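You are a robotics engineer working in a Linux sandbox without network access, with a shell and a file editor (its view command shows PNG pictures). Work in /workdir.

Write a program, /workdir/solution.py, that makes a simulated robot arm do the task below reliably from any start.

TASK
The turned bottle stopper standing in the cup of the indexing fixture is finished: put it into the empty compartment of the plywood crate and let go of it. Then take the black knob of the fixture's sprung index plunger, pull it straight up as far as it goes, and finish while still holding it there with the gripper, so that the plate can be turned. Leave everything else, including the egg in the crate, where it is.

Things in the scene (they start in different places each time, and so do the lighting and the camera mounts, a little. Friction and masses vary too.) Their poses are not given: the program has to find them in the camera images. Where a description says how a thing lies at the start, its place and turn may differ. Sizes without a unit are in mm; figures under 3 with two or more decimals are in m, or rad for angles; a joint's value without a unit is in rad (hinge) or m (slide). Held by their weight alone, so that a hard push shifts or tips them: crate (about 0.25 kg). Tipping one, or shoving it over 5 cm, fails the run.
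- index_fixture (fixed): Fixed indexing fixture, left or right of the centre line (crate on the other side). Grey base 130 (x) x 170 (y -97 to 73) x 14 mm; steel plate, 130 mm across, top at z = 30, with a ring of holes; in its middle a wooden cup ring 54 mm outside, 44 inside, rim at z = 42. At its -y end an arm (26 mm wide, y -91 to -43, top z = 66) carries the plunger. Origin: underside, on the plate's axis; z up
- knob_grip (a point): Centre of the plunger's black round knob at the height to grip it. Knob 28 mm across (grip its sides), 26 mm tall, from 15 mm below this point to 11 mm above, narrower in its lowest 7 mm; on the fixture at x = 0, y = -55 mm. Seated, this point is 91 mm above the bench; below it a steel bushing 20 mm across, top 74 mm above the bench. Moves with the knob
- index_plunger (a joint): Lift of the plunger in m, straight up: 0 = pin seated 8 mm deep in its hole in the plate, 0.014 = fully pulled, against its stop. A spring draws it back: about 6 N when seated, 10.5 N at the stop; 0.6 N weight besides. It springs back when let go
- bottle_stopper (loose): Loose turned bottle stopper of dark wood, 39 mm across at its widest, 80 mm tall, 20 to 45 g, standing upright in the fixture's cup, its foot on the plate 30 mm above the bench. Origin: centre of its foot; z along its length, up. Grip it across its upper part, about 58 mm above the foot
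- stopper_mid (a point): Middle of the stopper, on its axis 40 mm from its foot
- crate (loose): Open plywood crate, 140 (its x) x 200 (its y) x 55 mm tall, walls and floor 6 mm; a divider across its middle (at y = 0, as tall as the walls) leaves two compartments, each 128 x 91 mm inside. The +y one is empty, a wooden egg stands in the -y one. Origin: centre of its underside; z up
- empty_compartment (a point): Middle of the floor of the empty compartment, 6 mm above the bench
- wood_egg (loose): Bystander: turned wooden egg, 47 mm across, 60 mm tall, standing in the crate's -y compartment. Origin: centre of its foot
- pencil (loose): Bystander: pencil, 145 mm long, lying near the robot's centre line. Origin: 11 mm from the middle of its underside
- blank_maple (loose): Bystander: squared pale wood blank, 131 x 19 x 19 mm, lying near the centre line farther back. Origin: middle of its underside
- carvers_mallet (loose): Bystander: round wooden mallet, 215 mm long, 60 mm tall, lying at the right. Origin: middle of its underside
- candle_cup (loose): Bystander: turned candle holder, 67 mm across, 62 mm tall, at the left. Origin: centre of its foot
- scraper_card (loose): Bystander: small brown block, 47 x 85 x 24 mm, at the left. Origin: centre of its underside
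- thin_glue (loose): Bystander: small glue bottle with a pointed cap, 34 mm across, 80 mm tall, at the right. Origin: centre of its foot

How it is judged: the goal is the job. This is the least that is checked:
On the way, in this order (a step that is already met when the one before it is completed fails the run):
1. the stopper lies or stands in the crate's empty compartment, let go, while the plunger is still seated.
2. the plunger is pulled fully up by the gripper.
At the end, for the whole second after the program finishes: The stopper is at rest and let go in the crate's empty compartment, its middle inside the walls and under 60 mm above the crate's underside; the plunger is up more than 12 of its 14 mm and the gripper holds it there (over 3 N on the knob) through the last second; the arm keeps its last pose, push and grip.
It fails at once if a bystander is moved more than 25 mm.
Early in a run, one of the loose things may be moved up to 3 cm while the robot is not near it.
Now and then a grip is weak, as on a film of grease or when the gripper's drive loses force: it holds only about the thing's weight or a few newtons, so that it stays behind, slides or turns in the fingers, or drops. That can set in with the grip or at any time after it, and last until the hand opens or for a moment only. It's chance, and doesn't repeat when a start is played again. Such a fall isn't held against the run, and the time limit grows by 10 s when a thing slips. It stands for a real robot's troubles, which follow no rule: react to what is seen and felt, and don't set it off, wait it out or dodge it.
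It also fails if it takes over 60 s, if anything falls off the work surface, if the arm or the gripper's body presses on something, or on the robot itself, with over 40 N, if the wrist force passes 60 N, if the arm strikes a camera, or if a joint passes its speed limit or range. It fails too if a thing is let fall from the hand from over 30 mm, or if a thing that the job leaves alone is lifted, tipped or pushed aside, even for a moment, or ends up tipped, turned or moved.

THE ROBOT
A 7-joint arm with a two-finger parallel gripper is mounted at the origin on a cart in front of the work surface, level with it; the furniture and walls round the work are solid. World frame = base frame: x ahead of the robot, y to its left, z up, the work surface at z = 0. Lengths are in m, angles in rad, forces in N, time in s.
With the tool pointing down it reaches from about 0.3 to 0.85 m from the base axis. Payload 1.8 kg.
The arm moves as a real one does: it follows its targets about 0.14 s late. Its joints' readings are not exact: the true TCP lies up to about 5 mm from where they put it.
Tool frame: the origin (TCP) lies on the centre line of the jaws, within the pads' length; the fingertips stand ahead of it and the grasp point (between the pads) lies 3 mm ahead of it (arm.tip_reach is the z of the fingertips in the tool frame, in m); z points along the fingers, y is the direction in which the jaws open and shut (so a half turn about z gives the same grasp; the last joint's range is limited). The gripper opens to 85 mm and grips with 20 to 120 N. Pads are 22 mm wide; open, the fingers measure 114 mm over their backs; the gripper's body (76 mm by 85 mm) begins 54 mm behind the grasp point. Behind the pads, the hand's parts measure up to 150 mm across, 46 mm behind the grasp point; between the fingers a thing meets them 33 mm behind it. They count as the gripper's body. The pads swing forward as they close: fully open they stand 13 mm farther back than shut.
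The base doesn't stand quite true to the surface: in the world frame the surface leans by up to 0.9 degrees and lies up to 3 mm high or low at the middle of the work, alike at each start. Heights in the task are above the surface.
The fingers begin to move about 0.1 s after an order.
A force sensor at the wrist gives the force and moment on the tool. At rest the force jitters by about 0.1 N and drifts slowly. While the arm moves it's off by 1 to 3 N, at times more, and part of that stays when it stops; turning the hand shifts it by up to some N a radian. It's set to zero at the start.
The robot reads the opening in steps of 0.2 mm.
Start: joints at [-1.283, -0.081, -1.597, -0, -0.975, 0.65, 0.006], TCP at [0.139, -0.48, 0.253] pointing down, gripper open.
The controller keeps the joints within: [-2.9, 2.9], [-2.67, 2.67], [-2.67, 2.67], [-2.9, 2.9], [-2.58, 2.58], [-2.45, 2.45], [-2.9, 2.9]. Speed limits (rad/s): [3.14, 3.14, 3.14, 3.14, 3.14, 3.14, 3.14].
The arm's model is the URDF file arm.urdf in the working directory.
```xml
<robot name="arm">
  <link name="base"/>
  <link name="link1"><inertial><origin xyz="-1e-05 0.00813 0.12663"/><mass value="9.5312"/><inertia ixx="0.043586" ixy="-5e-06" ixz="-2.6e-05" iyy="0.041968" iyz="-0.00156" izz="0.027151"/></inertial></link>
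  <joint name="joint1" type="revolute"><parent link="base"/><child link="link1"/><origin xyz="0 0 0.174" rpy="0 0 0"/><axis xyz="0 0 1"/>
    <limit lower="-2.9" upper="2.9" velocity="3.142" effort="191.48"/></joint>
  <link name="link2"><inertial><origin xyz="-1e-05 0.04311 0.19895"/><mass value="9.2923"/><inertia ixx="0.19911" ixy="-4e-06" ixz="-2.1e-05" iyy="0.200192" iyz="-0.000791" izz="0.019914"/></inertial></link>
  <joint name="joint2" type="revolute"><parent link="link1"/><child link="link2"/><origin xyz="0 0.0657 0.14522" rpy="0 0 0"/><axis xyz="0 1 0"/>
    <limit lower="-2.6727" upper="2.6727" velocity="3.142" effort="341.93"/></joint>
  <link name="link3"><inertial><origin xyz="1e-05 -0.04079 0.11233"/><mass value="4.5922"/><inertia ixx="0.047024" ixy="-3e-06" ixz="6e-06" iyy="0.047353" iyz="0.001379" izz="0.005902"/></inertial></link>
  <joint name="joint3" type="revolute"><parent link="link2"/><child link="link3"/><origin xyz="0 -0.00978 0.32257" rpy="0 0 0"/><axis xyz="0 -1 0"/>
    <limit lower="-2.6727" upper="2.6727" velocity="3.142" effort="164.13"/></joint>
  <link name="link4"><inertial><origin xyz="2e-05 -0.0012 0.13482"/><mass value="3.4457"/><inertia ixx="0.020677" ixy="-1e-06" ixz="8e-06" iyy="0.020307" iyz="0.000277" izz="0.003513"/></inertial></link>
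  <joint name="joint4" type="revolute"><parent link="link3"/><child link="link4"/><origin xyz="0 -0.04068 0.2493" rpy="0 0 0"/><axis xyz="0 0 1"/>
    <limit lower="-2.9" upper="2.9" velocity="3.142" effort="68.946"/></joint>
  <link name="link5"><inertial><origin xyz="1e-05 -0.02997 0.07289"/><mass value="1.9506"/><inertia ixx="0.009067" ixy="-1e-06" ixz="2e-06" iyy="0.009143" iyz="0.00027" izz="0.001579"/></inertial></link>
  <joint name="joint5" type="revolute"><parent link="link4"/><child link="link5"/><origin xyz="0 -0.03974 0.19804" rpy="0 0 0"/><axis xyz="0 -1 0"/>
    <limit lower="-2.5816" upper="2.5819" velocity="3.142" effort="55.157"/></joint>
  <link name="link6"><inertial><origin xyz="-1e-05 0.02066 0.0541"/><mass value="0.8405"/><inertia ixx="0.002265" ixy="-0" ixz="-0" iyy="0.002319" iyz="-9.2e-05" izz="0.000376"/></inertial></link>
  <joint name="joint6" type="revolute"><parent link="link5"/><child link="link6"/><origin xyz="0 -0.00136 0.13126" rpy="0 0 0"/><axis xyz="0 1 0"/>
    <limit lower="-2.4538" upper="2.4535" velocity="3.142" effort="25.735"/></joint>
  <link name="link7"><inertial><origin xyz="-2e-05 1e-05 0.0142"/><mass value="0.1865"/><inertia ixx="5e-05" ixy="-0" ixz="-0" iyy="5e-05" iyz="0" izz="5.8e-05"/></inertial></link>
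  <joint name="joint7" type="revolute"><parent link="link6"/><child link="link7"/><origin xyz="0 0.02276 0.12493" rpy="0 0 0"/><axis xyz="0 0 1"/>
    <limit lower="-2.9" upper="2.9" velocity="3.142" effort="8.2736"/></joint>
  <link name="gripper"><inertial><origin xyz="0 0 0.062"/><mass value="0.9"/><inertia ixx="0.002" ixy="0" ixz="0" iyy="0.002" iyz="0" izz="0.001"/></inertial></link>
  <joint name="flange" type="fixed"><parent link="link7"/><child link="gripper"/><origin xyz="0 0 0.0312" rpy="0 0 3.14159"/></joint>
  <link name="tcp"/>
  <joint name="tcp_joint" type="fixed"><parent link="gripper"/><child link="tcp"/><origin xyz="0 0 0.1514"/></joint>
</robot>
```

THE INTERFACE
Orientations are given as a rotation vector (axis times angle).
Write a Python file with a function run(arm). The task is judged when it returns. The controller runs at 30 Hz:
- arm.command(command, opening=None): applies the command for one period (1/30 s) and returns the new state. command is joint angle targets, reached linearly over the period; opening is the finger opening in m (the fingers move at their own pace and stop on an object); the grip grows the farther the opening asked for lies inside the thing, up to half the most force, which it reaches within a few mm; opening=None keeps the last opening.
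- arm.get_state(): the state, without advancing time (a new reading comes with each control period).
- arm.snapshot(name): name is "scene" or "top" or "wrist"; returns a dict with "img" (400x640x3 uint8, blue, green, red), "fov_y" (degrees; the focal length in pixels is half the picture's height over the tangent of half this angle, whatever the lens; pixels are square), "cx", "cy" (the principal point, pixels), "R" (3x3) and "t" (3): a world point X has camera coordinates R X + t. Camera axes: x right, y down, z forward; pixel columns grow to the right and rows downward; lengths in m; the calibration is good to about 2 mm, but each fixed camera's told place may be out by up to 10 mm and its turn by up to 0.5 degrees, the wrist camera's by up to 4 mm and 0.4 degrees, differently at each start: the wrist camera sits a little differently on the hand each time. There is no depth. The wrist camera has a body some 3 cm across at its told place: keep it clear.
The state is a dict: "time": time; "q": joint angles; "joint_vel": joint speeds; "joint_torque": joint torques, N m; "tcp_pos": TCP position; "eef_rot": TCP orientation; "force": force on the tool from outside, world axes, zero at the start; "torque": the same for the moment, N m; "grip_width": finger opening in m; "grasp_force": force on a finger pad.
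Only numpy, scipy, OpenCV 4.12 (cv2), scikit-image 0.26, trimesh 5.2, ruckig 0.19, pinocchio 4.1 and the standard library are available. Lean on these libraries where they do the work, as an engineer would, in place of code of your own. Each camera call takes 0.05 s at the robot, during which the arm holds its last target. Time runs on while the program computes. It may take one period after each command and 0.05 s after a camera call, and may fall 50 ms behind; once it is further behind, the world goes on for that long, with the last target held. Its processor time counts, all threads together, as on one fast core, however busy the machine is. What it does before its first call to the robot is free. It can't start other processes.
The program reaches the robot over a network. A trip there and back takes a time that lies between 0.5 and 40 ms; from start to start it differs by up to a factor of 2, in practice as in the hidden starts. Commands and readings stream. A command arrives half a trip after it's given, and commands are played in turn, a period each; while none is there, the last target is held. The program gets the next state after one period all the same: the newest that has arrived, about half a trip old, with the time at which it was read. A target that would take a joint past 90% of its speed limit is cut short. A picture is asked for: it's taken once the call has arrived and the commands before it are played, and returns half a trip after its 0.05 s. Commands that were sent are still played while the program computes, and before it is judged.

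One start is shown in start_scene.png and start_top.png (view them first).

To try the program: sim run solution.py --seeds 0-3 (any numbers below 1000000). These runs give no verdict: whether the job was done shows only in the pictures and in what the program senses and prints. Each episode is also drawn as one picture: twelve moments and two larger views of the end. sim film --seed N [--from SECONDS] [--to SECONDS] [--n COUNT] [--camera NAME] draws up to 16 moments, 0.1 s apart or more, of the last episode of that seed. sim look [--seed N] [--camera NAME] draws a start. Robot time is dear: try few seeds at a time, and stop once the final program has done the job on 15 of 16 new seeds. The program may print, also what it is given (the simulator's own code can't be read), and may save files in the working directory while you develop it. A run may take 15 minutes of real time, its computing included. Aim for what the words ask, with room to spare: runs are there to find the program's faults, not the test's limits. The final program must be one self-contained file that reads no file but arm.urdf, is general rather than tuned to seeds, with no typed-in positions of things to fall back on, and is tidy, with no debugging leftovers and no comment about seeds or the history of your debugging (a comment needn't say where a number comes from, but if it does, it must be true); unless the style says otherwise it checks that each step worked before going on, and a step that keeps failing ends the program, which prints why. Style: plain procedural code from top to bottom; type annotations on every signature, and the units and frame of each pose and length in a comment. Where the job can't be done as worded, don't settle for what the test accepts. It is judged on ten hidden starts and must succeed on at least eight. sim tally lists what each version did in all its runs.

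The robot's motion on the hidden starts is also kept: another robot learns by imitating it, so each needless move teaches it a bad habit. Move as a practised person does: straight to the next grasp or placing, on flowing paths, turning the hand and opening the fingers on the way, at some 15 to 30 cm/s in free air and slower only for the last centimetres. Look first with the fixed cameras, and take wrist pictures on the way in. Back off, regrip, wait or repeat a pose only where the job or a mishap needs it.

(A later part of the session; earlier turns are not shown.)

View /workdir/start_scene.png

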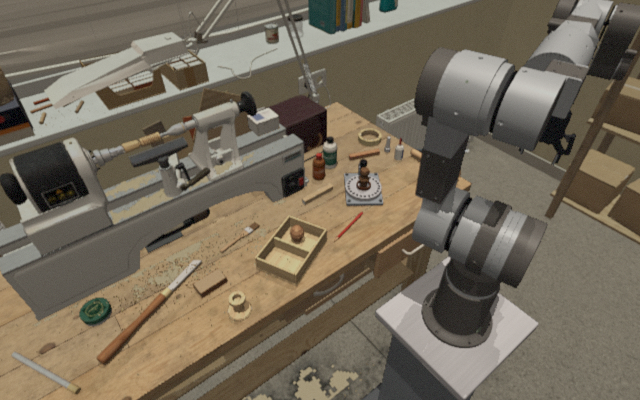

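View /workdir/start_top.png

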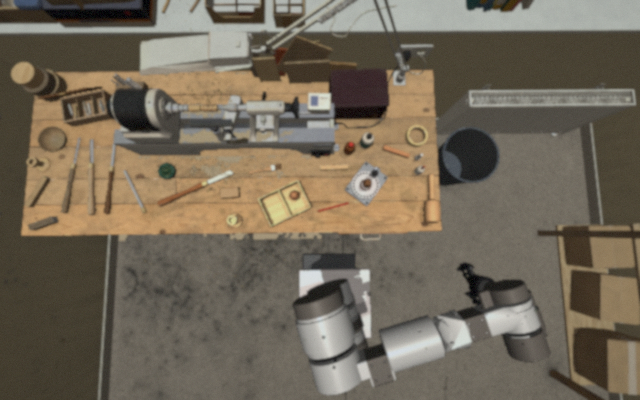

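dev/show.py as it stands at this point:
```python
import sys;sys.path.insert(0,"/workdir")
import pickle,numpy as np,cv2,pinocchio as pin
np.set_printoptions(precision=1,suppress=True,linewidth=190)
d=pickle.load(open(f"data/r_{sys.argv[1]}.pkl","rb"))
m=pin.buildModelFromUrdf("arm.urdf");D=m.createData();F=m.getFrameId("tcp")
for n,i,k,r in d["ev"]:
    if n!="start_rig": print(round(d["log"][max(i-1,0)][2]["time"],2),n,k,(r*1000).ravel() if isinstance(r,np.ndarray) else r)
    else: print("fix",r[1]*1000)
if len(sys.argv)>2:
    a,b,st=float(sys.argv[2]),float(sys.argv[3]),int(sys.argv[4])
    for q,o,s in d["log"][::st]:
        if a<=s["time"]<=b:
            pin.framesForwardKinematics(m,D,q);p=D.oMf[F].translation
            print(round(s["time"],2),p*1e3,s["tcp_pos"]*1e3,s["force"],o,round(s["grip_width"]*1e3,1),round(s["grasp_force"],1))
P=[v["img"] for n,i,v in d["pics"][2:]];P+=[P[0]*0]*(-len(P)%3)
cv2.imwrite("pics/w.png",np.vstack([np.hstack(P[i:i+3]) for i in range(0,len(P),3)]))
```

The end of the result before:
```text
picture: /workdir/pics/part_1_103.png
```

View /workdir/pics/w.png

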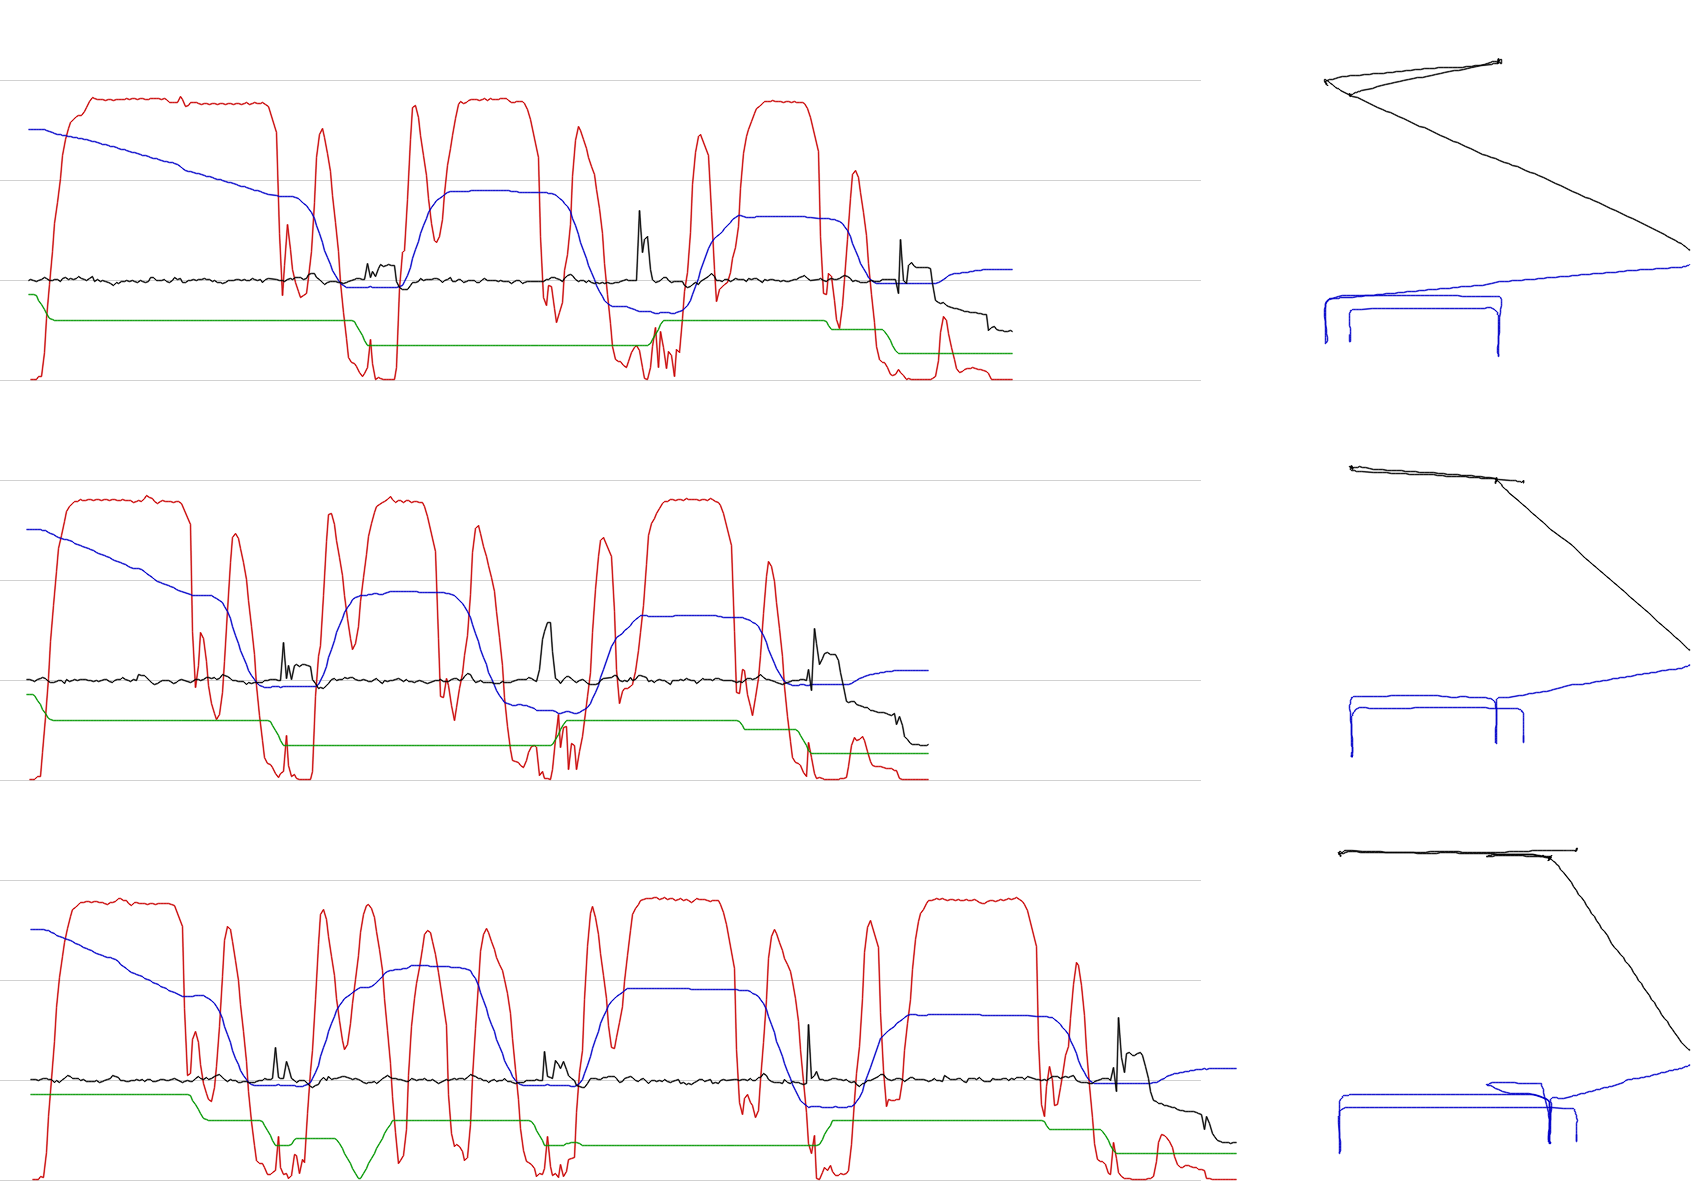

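View /workdir/pics/part_1_103.png

```bash
cd /workdir; python3 dev/show.py 21612294 7 11.2 2; cat solution.py
```

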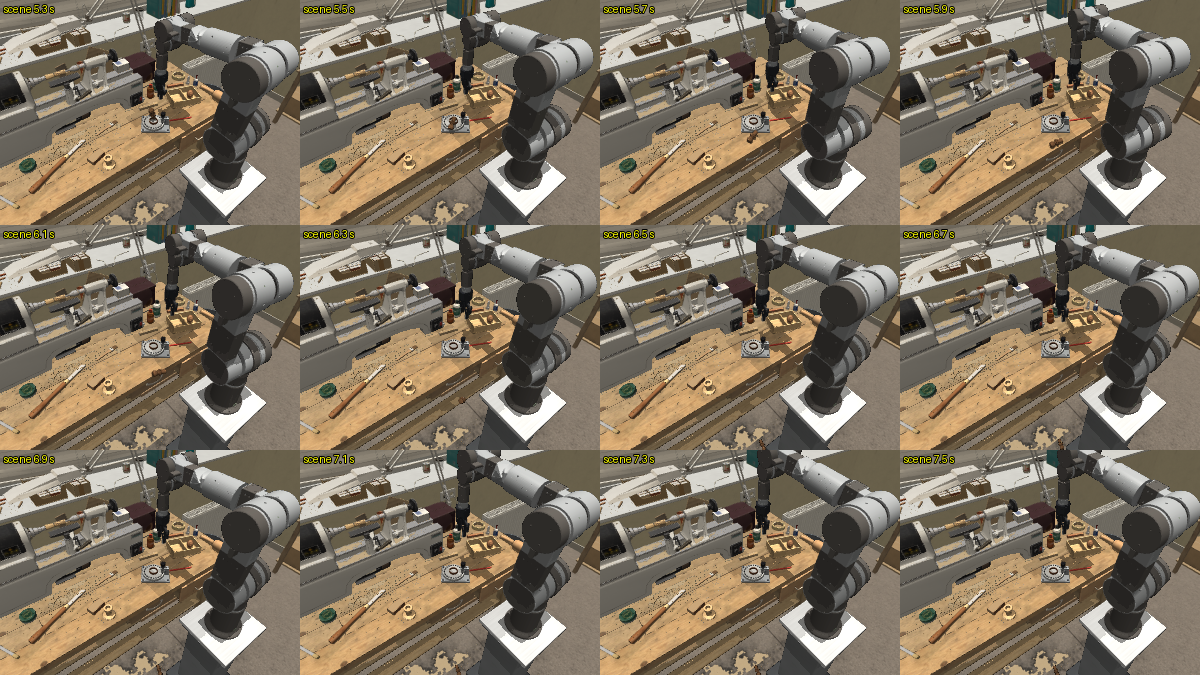

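```text
fix [ 0.8 -1.4 -3.3]
0.38 spot_fixture 2 [ 520.9 -208.4    0.   261.8]
0.38 spot_crate 2 [ 522.   172.2    2.2 -349.1]
2.17 measure_fixture 3 [ 526.9 -200.2    2.2  245.3]
2.17 measure_bench_redness 3 0.28122255206108093
2.17 stopper_in_cup 3 [ 524.4 -199.9   32.2    0.     0.  1000. ]
3.14 lower 3 None
3.51 close_hand 3 True
3.51 take_stopper 3 [    0.    -0.    61.     0.     0. -1000.]
3.51 set_down_pose 3 [  538.6   217.7    69.2 -1715.8]
5.47 stopper_in_cup 4 [ 524.1 -199.3   32.2    0.     0.  1000. ]
6.51 lower 4 None
6.88 close_hand 4 True
6.88 take_stopper 4 [    0.    -0.    61.     0.     0. -1000.]
6.88 set_down_pose 4 [  538.6   217.7    69.2 -1715.8]
9.07 measure_crate 5 [ 517.7  178.     2.2 -314.2]
9.07 stopper_in_hand 5 [ -17.1   -0.    53.1  357.1    0.  -934.1]
9.07 set_down_pose 5 [  532.4   221.3    65.1 -1691.8]
10.11 lower 5 None
10.88 compartment_filled 6 True
12.84 measure_fixture 7 [ 527.1 -200.     1.6  244.4]
13.65 lower 7 None
14.02 close_hand 7 True
15.45 pull_knob 7 True
7.04 [ 524.1 -199.3   97.8] [ 526.2 -199.9   95. ] [0.8 0.6 6.3] 0.0 34.6 58.3
7.11 [ 524.1 -199.3  105.3] [ 525.5 -199.9   94.4] [ 0.6 -0.4  1.6] 0.0 36.8 5.6
7.17 [ 524.1 -199.3  116.6] [ 524.3 -199.4   93.9] [ 1.3 -0.5 -0.2] 0.0 37.4 1.5
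7.24 [ 524.1 -199.3  130.5] [ 519.6 -197.6   96.7] [-1.2  0.8 -2.3] 0.0 36.1 13.4
7.31 [ 524.1 -199.3  145.1] [ 518.3 -197.1  106.7] [-1.4  0.7 -2.4] 0.0 34.2 61.2
7.38 [ 524.2 -199.3  159.4] [ 521.7 -198.4  123. ] [1.7 0.1 0.4] 0.0 34.2 61.2
7.44 [ 524.6 -198.3  171.7] [ 524.6 -199.5  140.6] [2.  0.6 0.4] 0.0 34.2 61.2
7.51 [ 525.1 -194.7  180.5] [ 525.4 -199.8  156.3] [1.6 0.4 0.2] 0.0 34.2 61.2
7.58 [ 525.6 -187.2  185.4] [ 525.6 -199.9  169.1] [0.7 0.1 0.7] 0.0 34.2 61.2
7.64 [ 526.2 -175.7  187. ] [ 525.6 -197.9  178.4] [ 0.1 -1.4  1. ] 0.0 34.2 61.2
7.71 [ 526.7 -160.4  187.2] [ 526.  -190.7  183.7] [ 0.7 -0.2  0.6] 0.0 34.2 61.2
7.78 [ 527.2 -142.5  187.2] [ 527.1 -180.5  187.6] [-0.  -0.7 -0.6] 0.0 34.2 61.2
7.84 [ 527.7 -123.9  187.2] [ 530.  -167.2  191.3] [ 0.3 -0.6  0.8] 0.0 34.2 61.2
7.91 [ 528.2 -105.2  187.2] [ 530.8 -150.1  191.9] [-0.5 -0.   0.7] 0.0 34.2 61.2
7.97 [528.7 -86.6 187.2] [ 530.8 -131.8  191.5] [-0.   0.4 -0.4] 0.0 34.2 61.2
8.04 [529.2 -67.9 187.2] [ 531.2 -113.2  191.6] [0.8 0.5 0.4] 0.0 34.2 61.2
8.11 [529.8 -49.3 187.2] [531.8 -94.4 191.8] [ 1.3  0.3 -1.3] 0.0 34.2 61.2
8.18 [530.3 -30.6 187.2] [532.3 -75.7 191.8] [ 1.5  0.6 -0. ] 0.0 34.2 61.2
8.24 [530.8 -12.  187.2] [532.8 -56.9 191.8] [-0.2  1.3 -0. ] 0.0 34.2 61.2
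8.31 [531.3   6.7 187.2] [533.4 -38.1 191.8] [1.3 0.  0.1] 0.0 34.2 61.2
8.38 [531.8  25.3 187.2] [534.  -19.4 191.8] [ 1.2  0.3 -0.9] 0.0 34.2 61.2
8.44 [532.3  44.  187.2] [534.5  -0.7 191.8] [ 1.7  0.5 -0. ] 0.0 34.2 61.2
8.51 [532.8  62.7 187.2] [534.   18.  191.7] [ 0.9 -0.4 -1.3] 0.0 34.2 61.2
8.57 [533.3  81.3 187.2] [533.5  36.7 191.4] [ 0.7 -0.9 -1.5] 0.0 34.2 61.2
8.64 [533.9 100.  187.2] [533.5  55.3 190.8] [ 1.3 -0.2 -1.5] 0.0 34.2 61.2
8.71 [534.4 118.6 187.2] [534.2  73.9 190.8] [ 1.5  0.8 -0.4] 0.0 34.2 61.2
8.78 [534.9 137.3 187.2] [535.   92.6 190.9] [ 1.2 -0.2  0.3] 0.0 34.2 61.2
8.84 [535.4 155.9 187.2] [535.7 111.3 190.9] [ 1.3 -0.4 -0.1] 0.0 34.2 61.2
8.91 [535.9 174.1 187.2] [536.  129.9 190.8] [ 0.3 -0.1 -1.1] 0.0 34.2 61.2
8.97 [536.4 190.3 187.2] [536.6 148.5 190.7] [ 1.1  1.  -1.1] 0.0 34.2 61.2
9.04 [536.9 202.9 187.2] [537.1 166.6 190.6] [0.5 0.2 0. ] 0.0 34.2 61.2
9.18 [537.4 211.5 187.1] [538.1 196.2 190.3] [1.7 1.2 0.1] 0.0 34.2 61.2
9.24 [537.  216.2 186.2] [538.  203.1 189.9] [ 1.3  0.4 -0.2] 0.0 34.2 61.2
9.31 [535.5 218.5 182.5] [538.3 208.  189.7] [1.6 0.2 0.1] 0.0 34.2 61.2
9.38 [533.8 220.  175. ] [537.1 213.  188.2] [1.5 0.5 0.5] 0.0 34.2 61.2
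9.44 [532.6 221.2 163.7] [534.8 215.5 185.3] [ 0.2 -0.3 -0.1] 0.0 34.2 61.2
9.51 [532.4 221.3 149.9] [536.1 218.7 180.9] [ 1.8 -0.   1. ] 0.0 34.2 61.2
9.57 [532.4 221.3 135.2] [536.3 221.1 170.7] [1.4 0.7 1.6] 0.0 34.2 61.2
9.64 [532.4 221.3 120.5] [534.  221.  155.4] [ 1.6 -0.1 -0.3] 0.0 34.2 61.2
9.71 [532.4 221.3 105.9] [532.3 220.6 138.9] [ 1.5  0.  -1. ] 0.0 34.2 61.2
9.78 [532.4 221.3  92.4] [531.8 220.5 123.4] [ 0.7  1.1 -1. ] 0.0 34.2 61.2
9.84 [532.4 221.3  81.7] [531.9 220.7 108.8] [ 1.9 -0.3 -0.9] 0.0 34.2 61.2
9.91 [532.4 221.3  74.9] [531.7 220.7  95.3] [ 2.  -0.1 -0.7] 0.0 34.2 61.2
9.97 [532.4 221.3  71.8] [531.1 220.5  84. ] [ 1.1 -0.2 -0.8] 0.0 34.2 61.2
10.04 [532.4 221.3  71.1] [530.8 220.4  76.3] [ 1.7 -0.5 -1.4] 0.0 34.2 61.2
10.11 [532.4 221.3  71. ] [531.1 220.6  72.8] [ 0.3 -1.3 18.4] 0.0 34.2 64.3
10.18 [532.4 221.3  72.8] [533.3 221.5  73.1] [2.4 0.5 1.4] 0.06 34.2 61.4
10.24 [532.4 221.3  72.8] [533.2 221.6  73. ] [ 1.1 -0.3  0.3] 0.06 35.7 19.9
10.31 [532.4 221.3  72.8] [533.  221.6  72.6] [ 1.4 -0.  -0.1] 0.06 45.1 0.0
10.38 [532.4 221.3  72.9] [533.2 221.6  72.8] [ 1.5 -0.5  0.2] 0.06 54.8 0.0
10.44 [532.4 221.3  73.8] [533.3 221.7  73. ] [ 1.4 -0.4  0.4] 0.06 60.0 0.0
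10.51 [532.4 221.3  77.5] [533.1 221.6  72.7] [ 1.5 -0.3  0. ] 0.06 60.0 0.0
10.57 [532.4 221.3  85. ] [533.1 221.6  72.8] [ 1.3 -0.2  0.1] 0.06 60.0 0.0
10.64 [532.4 221.3  96.3] [532.4 221.3  73.8] [ 2.1  0.4 -0.8] 0.06 60.0 0.0
10.71 [532.4 221.3 110.1] [528.4 219.7  78.2] [ 0.9 -0.9 -1.6] 0.06 60.0 0.0
10.78 [532.4 221.3 124.8] [527.7 219.4  88.6] [ 1.1 -0.8 -1. ] 0.06 60.0 0.0
10.84 [532.4 221.3 138.6] [530.6 220.5 104.2] [ 1.8 -1.4 -0.1] 0.06 60.0 0.0
10.97 [532.4 221.3 150. ] [534.2 222.  135.9] [ 0.9 -0.6  1.1] 0.06 60.0 0.0
11.04 [532.7 220.3 157.5] [535.6 222.7 145. ] [2.1 0.1 1.9] 0.06 60.0 0.0
11.11 [532.9 216.7 161.1] [532.8 221.5 149. ] [0.5 0.  0.1] 0.06 60.0 0.0
11.18 [533.2 209.2 162.1] [531.2 220.8 153.9] [0.7 0.3 0.3] 0.06 60.0 0.0
"""Put the bottle stopper into the crate's empty compartment, then pull and hold the index plunger.

Units are m, rad, N and s; picture positions are in pixels. Frames:
  world    the robot's base frame: x ahead, y left, z up
  tool     origin at the TCP, z along the fingers, y along the jaws' travel
  fixture, crate   as in the task: origin on the underside, z up
A "pose" is [x, y, z, yaw] in the world frame. The hand always points down; its yaw is the
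heading of the tool's x axis. A "view" is a snapshot. A stopper's "lie" is a 2 x 3 array:
the centre of its foot (m) and the unit vector from there to its head.
"""
from dataclasses import dataclass
from itertools import product
from typing import Any, Callable

import cv2
import numpy as np
import pinocchio as pin
from ruckig import InputParameter, Ruckig, Trajectory
from scipy.optimize import least_squares, minimize
from scipy.spatial.transform import Rotation

View = dict[str, Any]
UP = np.array([0.0, 0.0, 1.0])  # world frame

# Fixture frame, m.
BASE_HALF = (0.065, 0.085)
BASE_CENTRE = np.array([0.0, -0.012, 0.0])
BASE_TOP, PLATE_TOP, PLATE_RADIUS = 0.014, 0.030, 0.065
HOLE_RING_RADIUS = 0.055
HOLE_PITCH = np.pi / 12  # rad
ARM_CENTRE, ARM_HALF, ARM_TOP = np.array([0.0, -0.067, 0.0]), (0.013, 0.024), 0.066
KNOB, KNOB_RADIUS, KNOB_TOP = np.array([0.0, -0.055, 0.091]), 0.014, 0.102
PLUNGER_STROKE = 0.014

# Crate frame, m.
CRATE_HALF = (0.070, 0.100)
CRATE_RIM = 0.055
WALL = 0.006
COMPARTMENT = np.array([0.0, 0.0485, 0.006])  # middle of the empty compartment's floor
COMPARTMENT_HALF = (0.064, 0.0455)

# Stopper, m along its axis from the foot. The outline's rows are (station, radius).
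STOPPER_OUTLINE = np.array([[0.000, 0.0110], [0.027, 0.0115], [0.035, 0.0185], [0.046, 0.0105],
                            [0.056, 0.0155], [0.064, 0.0165], [0.076, 0.0125]])
STOPPER_SHANK, STOPPER_COLLAR, STOPPER_MID, STOPPER_HEAD = 0.014, 0.035, 0.040, 0.058

# Hand, tool frame, m.
GRASP_POINT = 0.003
PAD_HALF_WIDTH = 0.011
PAD_SWING = 0.013  # how far the open pads stand behind the shut ones
# A finger's parts, with some room: half width, reach out from the pad's face, distance behind the tip.
FINGER_PARTS = ((0.014, 0.012, 0.000), (0.016, 0.019, 0.018), (0.021, 0.036, 0.043))
OPENING = 0.060  # for taking hold and letting go
NARROW_OPENING = 0.050  # the same where the walls are close
EMPTY_WIDTH = 0.018  # fingers closer than this hold nothing
WRIST_RANGE = 2.75  # rad, the usable part of the last joint's range
REACH = (0.31, 0.73)  # m from the base axis, with the hand pointing down
BACK_LIMIT = 0.66  # m, world x; the lathe and the bottles stand beyond it

# TCP heights above the bench, m.
CARRY_HEIGHT = 0.185  # the stopper's foot clears the knob
TRAVEL_HEIGHT = 0.160  # the empty fingers clear everything they pass over
LOOK_HEIGHT, SEARCH_HEIGHT = 0.210, 0.300  # for a lost stopper, at first and then farther afield

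PERIOD = 1 / 30  # s
SPEED, VERTICAL_SPEED, TOUCH_SPEED, PULL_SPEED, CREEP_SPEED = 0.28, 0.22, 0.025, 0.04, 0.007  # m/s
TURN_SPEED = 1.3  # rad/s
ACCELERATION = np.array([0.9, 0.9, 0.9, 4.0])  # of a pose, m/s^2 and rad/s^2
JERK = np.array([6.0, 6.0, 6.0, 25.0])  # of a pose, m/s^3 and rad/s^3
TOUCH_FORCE = 6.0  # N, felt as contact while lowering
FIRM_GRIP = 20.0  # N on a pad
STOP_FORCE = 15.5  # N, clearly more than the plunger's spring and weight
MAX_FORCE = 45.0  # N at the wrist, ends the program
ATTEMPTS = 4


class Failure(Exception):
    """The job can't go on; the message says why."""


@dataclass
class Rig:
    """The arm, its last orders, and what has been learnt about the wrist camera."""
    arm: Any
    model: pin.Model
    data: pin.Data
    state: dict[str, Any]  # the newest reading
    q: np.ndarray  # rad, the last joint targets
    motion: np.ndarray  # rows: the hand's pose as last ordered, its change per s, and per s^2
    wrist_bend: float  # rad, joint 5 + joint 6, kept as at the start to use up the spare joint
    camera: View  # the wrist camera's true "R" and "t" (m) with the tool frame for its world
    camera_fix: np.ndarray  # m, camera frame, what the wrist camera's told "t" lacks
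    opening: float | None = None  # m, as ordered
    bench_redness: float = 0.0  # log(red / green) of the bench in the wrist camera


# ---------------------------------------------------------------- geometry

def to_world(pose: np.ndarray, points: np.ndarray) -> np.ndarray:
    """Points (m) in the frame of a thing at `pose`, put into the world frame."""
    return points @ pin.rpy.rpyToMatrix(0.0, 0.0, pose[3]).T + pose[:3]


def to_local(pose: np.ndarray, points: np.ndarray) -> np.ndarray:
    """World points (m), put into the frame of a thing at `pose`."""
    return (points - pose[:3]) @ pin.rpy.rpyToMatrix(0.0, 0.0, pose[3])


def grid(half_x: float, half_y: float, cell: float, z: float = 0.0) -> np.ndarray:
    """Level grid of points (m) centred on the z axis; x grows by row and y by column."""
    x, y = (np.arange(-round(half / cell), round(half / cell) + 1) * cell for half in (half_x, half_y))
    return np.stack(np.broadcast_arrays(x[:, None], y[None, :], z), axis=-1)


def outside_box(points: np.ndarray, half: tuple[float, float]) -> np.ndarray:
    """How far (m) points lie outside a centred rectangle in x and y; negative inside it."""
    return np.maximum(abs(points[..., 0]) - half[0], abs(points[..., 1]) - half[1])


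def stopper_rings(lie: np.ndarray) -> np.ndarray:
    """Rings of points (m) on the stopper's surface, in the frame its lie is given in."""
    across = np.linalg.svd(lie[1:])[2][1:]
    angles = np.linspace(0, 2 * np.pi, 16, endpoint=False)
    circle = np.c_[np.cos(angles), np.sin(angles)] @ across
    return lie[0] + STOPPER_OUTLINE[:, :1, None] * lie[1] + STOPPER_OUTLINE[:, 1:, None] * circle


def along(lie: np.ndarray, station: float) -> np.ndarray:
    """The point (m) on the stopper's axis `station` m from its foot, in the lie's frame."""
    return lie[0] + station * lie[1]


def is_upright(lie: np.ndarray) -> bool:
    """Whether the stopper's axis is nearer to the frame's z axis than to lying across it."""
    return abs(lie[1, 2]) > 0.75


def is_standing(lie: np.ndarray) -> bool:
    """Whether a stopper with this world lie stands straight on its foot."""
    return lie[1, 2] > 0.97


def in_compartment(crate: np.ndarray, lie: np.ndarray, margin: float = 0.0) -> bool:
    """Whether the middle of a stopper with this world lie is in the crate's +y compartment,
    taken `margin` m larger all round."""
    return outside_box(to_local(crate, along(lie, STOPPER_MID)) - COMPARTMENT, COMPARTMENT_HALF) < margin


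def ground_under(points: np.ndarray, fixture: np.ndarray, crate: np.ndarray) -> np.ndarray:
    """World height (m) of the plate, the base, the crate's floor or the bench under world points."""
    local = to_local(fixture, points)
    return fixture[2] + np.select([np.linalg.norm(local[..., :2], axis=-1) < PLATE_RADIUS,
                                   outside_box(local - BASE_CENTRE, BASE_HALF) < 0,
                                   outside_box(to_local(crate, points), CRATE_HALF) < 0],
                                  [PLATE_TOP, BASE_TOP, WALL])


def skyline(points: np.ndarray, fixture: np.ndarray, crate: np.ndarray) -> np.ndarray:
    """Like ground_under, but with the knob, the plunger's arm and the crate's walls as well."""
    local = to_local(fixture, points)
    raised = np.select([np.linalg.norm((local - KNOB)[..., :2], axis=-1) < KNOB_RADIUS,
                        outside_box(local - ARM_CENTRE, ARM_HALF) < 0,
                        np.logical_or(*wall_masks(to_local(crate, points), WALL / 2))],
                       [KNOB_TOP, ARM_TOP, CRATE_RIM])
    return np.maximum(fixture[2] + raised, ground_under(points, fixture, crate))


def wall_masks(points: np.ndarray, reach: float) -> tuple[np.ndarray, np.ndarray]:
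    """Which crate-frame points (m) lie within `reach` of the long walls, and of the cross walls."""
    x, y = abs(points[..., 0]), abs(points[..., 1])
    side, end = CRATE_HALF[0] - WALL / 2, CRATE_HALF[1] - WALL / 2
    return ((abs(x - side) < reach) & (y < end + reach),
            ((abs(y - end) < reach) | (y < reach)) & (x < side - reach))


# ---------------------------------------------------------------- pictures

def focal_length(view: View) -> float:
    """The camera's focal length in pixels."""
    return view["img"].shape[0] / 2 / np.tan(np.radians(view["fov_y"]) / 2)


def project(view: View, points: np.ndarray) -> np.ndarray:
    """Pixel (column, row) of world points (m)."""
    seen = points @ view["R"].T + view["t"]
    return focal_length(view) * seen[..., :2] / seen[..., 2:] + [view["cx"], view["cy"]]


def sample(view: View, points: np.ndarray, image: np.ndarray) -> np.ndarray:
    """Values of an image of the view at a grid of world points (m); zero beyond its edges."""
    return cv2.remap(image, project(view, points).astype(np.float32), None, cv2.INTER_LINEAR)


def log_colours(view: View, points: np.ndarray) -> np.ndarray:
    """Log blue, green and red at a grid of world points (m): shadows cancel in their differences."""
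    return np.log(sample(view, points, view["img"]).astype(np.float32) + 8)


def greyness(colours: np.ndarray) -> np.ndarray:
< truncated lines 285-636 >
...as soon as `until` holds. The height is planned on its own, so that rising,
    crossing and lowering merge into an arch.
    """
    way = abs(goal[:2] - planned(rig)[:2])
    speeds = np.r_[SPEED * np.maximum(way / max(np.hypot(*way), 1e-9), 0.4), vertical, TURN_SPEED]
    parts = [(axes, plan(rig, axes, goal, speeds)) for axes in ([0, 1, 3], [2])]
    for time in np.arange(0, max(part.duration for _, part in parts), PERIOD) + PERIOD:
        if np.linalg.norm((goal - planned(rig)) * [1, 1, 1, 0.08]) < near:  # a turn counts 0.08 m/rad
            break
        for axes, part in parts:
            rig.motion[:, axes] = part.at_time(min(time, part.duration))
        command_pose(rig, planned(rig))
        if until():
            return False
    return True


def at_height(pose: np.ndarray, z: float) -> np.ndarray:
    """The same pose at the world height z (m)."""
    return np.r_[pose[:2], z, pose[3]]


def hold(rig: Rig, seconds: float) -> None:
    """Keep the hand where it is."""
    for _ in range(round(seconds / PERIOD)):
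        command_pose(rig, planned(rig))


def halt(rig: Rig, z: float) -> None:
    """End a vertical move at once, with the hand's target at the world height z (m)."""
    rig.motion[0, 2] = z
    rig.motion[1:] = 0.0


def lower(rig: Rig, goal: np.ndarray, slow: float = 0.0) -> None:
    """Go down to the pose `goal`, slowly over the last `slow` m, and stop early on any touch."""
    unloaded = rig.state["force"][2]

    def touching() -> bool:
        return rig.state["force"][2] - unloaded > TOUCH_FORCE

    arrived = move(rig, at_height(goal, goal[2] + slow), near=0.001 if slow else 0.0, until=touching)
    if arrived and slow:
        arrived = move(rig, goal, vertical=TOUCH_SPEED, until=touching)
    if not arrived:
        halt(rig, rig.state["tcp_pos"][2])


def hand_yaw(rig: Rig, place: np.ndarray, jaws: list[float], slack: float) -> float:
    """The hand yaw (rad) for the world point `place` (m) that lays the jaws within `slack` rad of
    one of the world headings `jaws` with the least turn, keeping the last joint in range and the
    camera away from the back of the bench."""
    yaws = np.arctan2(place[1], place[0]) + np.linspace(-WRIST_RANGE, WRIST_RANGE, 551)
    askew = abs((yaws[:, None] - jaws) % np.pi - np.pi / 2).min(axis=1)
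    yaws = yaws[askew < slack + 0.006]
    camera = -rig.camera["R"].T @ rig.camera["t"]  # m, tool frame
    overhang = np.maximum(place[0] + camera[0] * np.cos(yaws) + camera[1] * np.sin(yaws) - BACK_LIMIT, 0)
    return float(yaws[(abs(yaws - planned(rig)[3]) + 60 * overhang).argmin()])


def close_hand(rig: Rig) -> bool:
    """Close the fingers until they stop; True if they have a firm hold of something."""
    rig.opening = 0.0
    hold(rig, 0.2)
    widths = [rig.state["grip_width"]]
    while len(widths) < 30 and (len(widths) < 3 or widths[-3] - widths[-1] > 0.0015):
        hold(rig, PERIOD)
        widths.append(rig.state["grip_width"])
    return widths[-1] > EMPTY_WIDTH and rig.state["grasp_force"] > FIRM_GRIP


def open_hand(rig: Rig, opening: float) -> None:
    """Open the fingers to `opening` m and wait until they are well on their way there."""
    rig.opening = opening
    for _ in range(30):
        if rig.state["grip_width"] > opening - 0.012 and rig.state["grasp_force"] < 5:
            return
        hold(rig, PERIOD)
    raise Failure("the fingers don't open")


def look_on_arrival(rig: Rig, goal: np.ndarray, measure: Callable[[View, np.ndarray], np.ndarray | None],
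                    guess: np.ndarray, name: str) -> tuple[View, np.ndarray]:
    """Measure a thing's pose from its rough pose `guess` while the hand is closing in on the pose
    `goal`; if that picture won't do, look again from there and then from higher up."""
    for lookout in (None, goal, goal + [0, 0, 0.05, 0]):
        if lookout is not None:
            move(rig, lookout)
        view = wrist_view(rig)
        pose = measure(view, guess)
        if pose is not None:
            return view, pose
    raise Failure(f"the wrist camera doesn't show the {name}")


# ---------------------------------------------------------------- the job

def approach_fixture(rig: Rig, guess: np.ndarray) -> tuple[View, np.ndarray]:
    """Come over the fixture, known by its rough pose; returns a picture of it and its exact pose."""
    goal = np.r_[guess[:2], CARRY_HEIGHT, hand_yaw(rig, guess[:3], [guess[3]], 0.3)]
    way = goal - planned(rig)
    move(rig, goal, near=0.025, vertical=max(SPEED * abs(way[2]) / np.linalg.norm(way[:3]), 0.01))
    return look_on_arrival(rig, goal, measure_fixture, guess, "fixture's plate")


def grasp_pose(rig: Rig, lie: np.ndarray, fixture: np.ndarray, crate: np.ndarray) -> np.ndarray:
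    """The hand's pose for taking a stopper with this world lie: a standing one by its head, with
    the jaws clear of the knob, and a fallen one across its length where the fingers have room."""
    if is_standing(lie):
        point = along(lie, STOPPER_HEAD)
        return np.r_[point + GRASP_POINT * UP, hand_yaw(rig, point, [fixture[3]], 0.35)]
    across = np.arctan2(lie[1, 1], lie[1, 0]) + np.pi / 2
    stations = [STOPPER_HEAD] if is_upright(lie) else [STOPPER_COLLAR, STOPPER_HEAD, STOPPER_SHANK]
    for skew, station in product((0.0, -0.3, 0.3, -0.6, 0.6), stations):
        point = along(lie, station)
        pose = np.r_[point + GRASP_POINT * UP, hand_yaw(rig, point, [across + skew], 0.0)]
        for half_width, reach, behind in FINGER_PARTS:
            part = grid(half_width, reach / 2, 0.002) + [0, (NARROW_OPENING + reach) / 2, 0]
            below = skyline(to_world(pose, np.array([part, -part])), fixture, crate).max()
            pose[2] = max(pose[2], below + 0.006 + rig.arm.tip_reach - behind)
        if pose[2] - rig.arm.tip_reach < point[2] - 0.004:
            return pose
    raise Failure("the stopper has fallen where the fingers have no room beside it")


def take_stopper(rig: Rig, lie: np.ndarray, fixture: np.ndarray, crate: np.ndarray) -> np.ndarray | None:
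    """Grip a stopper with this world lie; returns its tool-frame lie, or None without a firm grip."""
    grasp = grasp_pose(rig, lie, fixture, crate)
    if is_standing(lie):
        rig.opening = OPENING
        move(rig, at_height(grasp, planned(rig)[2]), near=0.02)
        lower(rig, grasp)
    else:  # other things may stand close to where it fell
        rig.opening = NARROW_OPENING
        move(rig, at_height(grasp, planned(rig)[2]), near=0.003)
        lower(rig, grasp, slow=0.06)
    if planned(rig)[2] - grasp[2] > 0.010:
        return None
    if not close_hand(rig):
        open_hand(rig, NARROW_OPENING)
        if not close_hand(rig):
            return None
    return (lie - [planned(rig)[:3], [0, 0, 0]]) @ pin.rpy.rpyToMatrix(np.pi, 0.0, grasp[3])


def set_down_pose(rig: Rig, held: np.ndarray, crate: np.ndarray) -> np.ndarray:
    """The hand's pose at which a stopper with this tool-frame lie meets the middle of the empty
    compartment's floor. One that lies goes in slantwise, where both it and the fingers have room."""
    floor = to_world(crate, COMPARTMENT)
    if is_upright(held):
        yaw = hand_yaw(rig, floor, [crate[3]], 0.2)
    else:
        yaw = hand_yaw(rig, floor, [crate[3] - np.pi / 4, crate[3] + np.pi / 4], 0.03)
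    offset = pin.rpy.rpyToMatrix(np.pi, 0.0, yaw) @ along(held, STOPPER_MID)
    depth = max(stopper_rings(held)[..., 2].max(), rig.arm.tip_reach)
    return np.r_[floor[:2] - offset[:2], floor[2] + depth, yaw]


def deliver_stopper(rig: Rig, held: np.ndarray, crate: np.ndarray) -> tuple[bool, np.ndarray]:
    """Carry the stopper, with this tool-frame lie, to the crate and let go of it on the floor.
    Returns whether it got there in the hand, and the crate's pose as last seen."""
    def dropped() -> bool:
        return rig.state["grip_width"] < EMPTY_WIDTH

    height = crate[2] + CARRY_HEIGHT
    for _ in range(ATTEMPTS):
        over = at_height(set_down_pose(rig, held, crate), height)
        if not (move(rig, at_height(planned(rig), height), near=0.04, until=dropped)
                and move(rig, over, near=0.015, until=dropped)):
            return False, crate
        view, crate = look_on_arrival(rig, over, measure_crate, crate, "crate")
        held = stopper_in_hand(rig, view, held)
        goal = set_down_pose(rig, held, crate)
        if not move(rig, at_height(goal, height), near=0.02, until=dropped) or dropped():
            return False, crate
        lower(rig, at_height(goal, goal[2] - 0.005), slow=0.011)
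        if planned(rig)[2] - goal[2] < 0.02:
            open_hand(rig, OPENING if is_upright(held) else NARROW_OPENING)
            return True, crate
        print("the stopper met something above the crate's floor; lifting it to look again")
    raise Failure("the stopper won't go down into the compartment")


def find_stopper(rig: Rig, fixture: np.ndarray, crate: np.ndarray) -> tuple[np.ndarray, np.ndarray]:
    """Look for the stopper after a mishap until it is seen at rest from close by.
    Returns its world lie and the crate's pose as last seen."""
    here = np.r_[rig.state["tcp_pos"][:2], fixture[2] + LOOK_HEIGHT, planned(rig)[3]]
    rig.opening = OPENING
    lookouts = [here]
    for y in (here[1], *sorted((-0.25, 0.25), key=lambda side: abs(side - here[1]))):
        place = np.array([np.clip(here[0], 0.40, 0.55), y, fixture[2] + SEARCH_HEIGHT])
        lookouts.append(np.r_[place, hand_yaw(rig, place, [0.0], np.pi)])
    last = None
    for _ in range(12):
        if not lookouts:
            break
        move(rig, lookouts.pop(0), near=0.004)
        view = wrist_view(rig)
        if np.hypot(*(planned(rig) - fixture)[:2]) < PLATE_RADIUS:
            lie = stopper_in_cup(rig, view, fixture)
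            if lie is not None:
                return lie, crate
        seen = measure_crate(view, crate)
        crate = crate if seen is None else seen
        lie = stray_stopper(rig, view, fixture, crate)
        if lie is None:
            continue
        middle = along(lie, STOPPER_MID)
        if in_compartment(crate, lie) or (last is not None and np.hypot(*(middle - last)[:2]) < 0.005):
            return lie, crate
        if middle[0] > BACK_LIMIT - 0.02:
            raise Failure("the stopper has rolled to the back of the bench, where the hand has no room")
        last = middle
        slack = np.pi if is_standing(lie) else 0.3
        yaw = hand_yaw(rig, middle, [np.arctan2(lie[1, 1], lie[1, 0]) + np.pi / 2], slack)
        lookouts.insert(0, np.r_[middle[:2], fixture[2] + CARRY_HEIGHT, yaw])
    raise Failure("the stopper is lost: it isn't to be seen at rest within reach")


def crate_stopper(rig: Rig, lie: np.ndarray | None, fixture: np.ndarray, crate: np.ndarray) -> None:
    """Get the stopper, with this world lie if it is known, into the empty compartment."""
    for attempt in range(ATTEMPTS + 1):
        if lie is None:
            lie, crate = find_stopper(rig, fixture, crate)
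        if in_compartment(crate, lie):
            return
        if in_compartment(crate + [0, 0, 0, np.pi], lie):
            raise Failure("the stopper fell in beside the egg, where the fingers would push the egg")
        if attempt == ATTEMPTS:
            break
        held = take_stopper(rig, lie, fixture, crate)
        lie = None
        if held is None:
            print("no firm grip on the stopper; looking again")
            open_hand(rig, OPENING)
            continue
        delivered, crate = deliver_stopper(rig, held, crate)
        if not delivered:
            print("the stopper slipped from the fingers; looking for it")
            continue
        move(rig, at_height(planned(rig), fixture[2] + TRAVEL_HEIGHT), near=0.02)
        if compartment_filled(rig, wrist_view(rig), crate):
            return
        print("the stopper isn't in the compartment; looking for it")
    raise Failure("the stopper keeps slipping from the fingers")


def pull_knob(rig: Rig, unloaded: float) -> bool:
    """Pull the gripped knob against its stop; False if it slides in the fingers instead.
    `unloaded` is the upward wrist force (N) read before the grip."""
    seated = rig.state["tcp_pos"][2]
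    start = np.r_[rig.state["tcp_pos"], planned(rig)[3]]  # the jaws have drawn the hand onto the knob's axis

    def lift() -> float:
        return rig.state["tcp_pos"][2] - seated

    def pull() -> float:
        return unloaded - rig.state["force"][2]

    def slipping() -> bool:
        return (lift() > 0.006 and pull() < 4.5) or rig.state["grip_width"] < EMPTY_WIDTH

    def at_stop() -> bool:
        return pull() > STOP_FORCE and lift() > PLUNGER_STROKE - 0.002

    def done() -> bool:
        return slipping() or at_stop() or pull() > 2 * STOP_FORCE

    if move(rig, at_height(start, start[2] + PLUNGER_STROKE - 0.001), near=0.0005, vertical=PULL_SPEED, until=done):
        move(rig, at_height(start, start[2] + PLUNGER_STROKE + 0.009), vertical=CREEP_SPEED, until=done)
    halt(rig, planned(rig)[2] - 0.0005)  # the arm is still catching up with its target
    if not at_stop():
        return False
    hold(rig, 0.3)
    return pull() > STOP_FORCE - 1.5 and rig.state["grasp_force"] > FIRM_GRIP


def hold_plunger(rig: Rig, fixture: np.ndarray) -> None:
    """Take the plunger's knob, pull it fully up and keep hold of it."""
    knob = to_world(fixture, KNOB)
    yaw = hand_yaw(rig, knob, [0.0], np.pi)
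    move(rig, np.r_[knob[:2], fixture[2] + TRAVEL_HEIGHT, yaw], near=0.02)
    seen = measure_fixture(wrist_view(rig), fixture)
    if seen is not None:  # else the fingers hide the plate, and the first measurement stands
        knob = to_world(seen, KNOB)
    grasp = np.r_[knob + GRASP_POINT * UP, yaw]
    rig.opening = NARROW_OPENING
    for _ in range(ATTEMPTS):
        lower(rig, grasp)
        if planned(rig)[2] - grasp[2] > 0.005:
            raise Failure("the fingers met something above the knob")
        unloaded = rig.state["force"][2]
        if close_hand(rig) and pull_knob(rig, unloaded):
            return
        print("the grip on the knob didn't hold; taking it again")
        open_hand(rig, NARROW_OPENING)
    raise Failure("the knob keeps slipping, or the plunger is stuck")


def run(arm: Any) -> None:
    """Do the job, or print why it can't be done."""
    try:
        rig = start_rig(arm)
        top = arm.snapshot("top")
        rough_fixture = spot_fixture(top)
        crate = spot_crate(top, rough_fixture)

        view, fixture = approach_fixture(rig, rough_fixture)
        crate[:3] += fixture[:3] - rough_fixture[:3]  # the top camera errs alike for both
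        rig.bench_redness = measure_bench_redness(view, fixture)

        crate_stopper(rig, stopper_in_cup(rig, view, fixture), fixture, crate)
        hold_plunger(rig, fixture)
        print("done: the stopper is in the crate and the plunger is held against its stop")
    except Failure as failure:
        print(f"stopped: {failure}")
```

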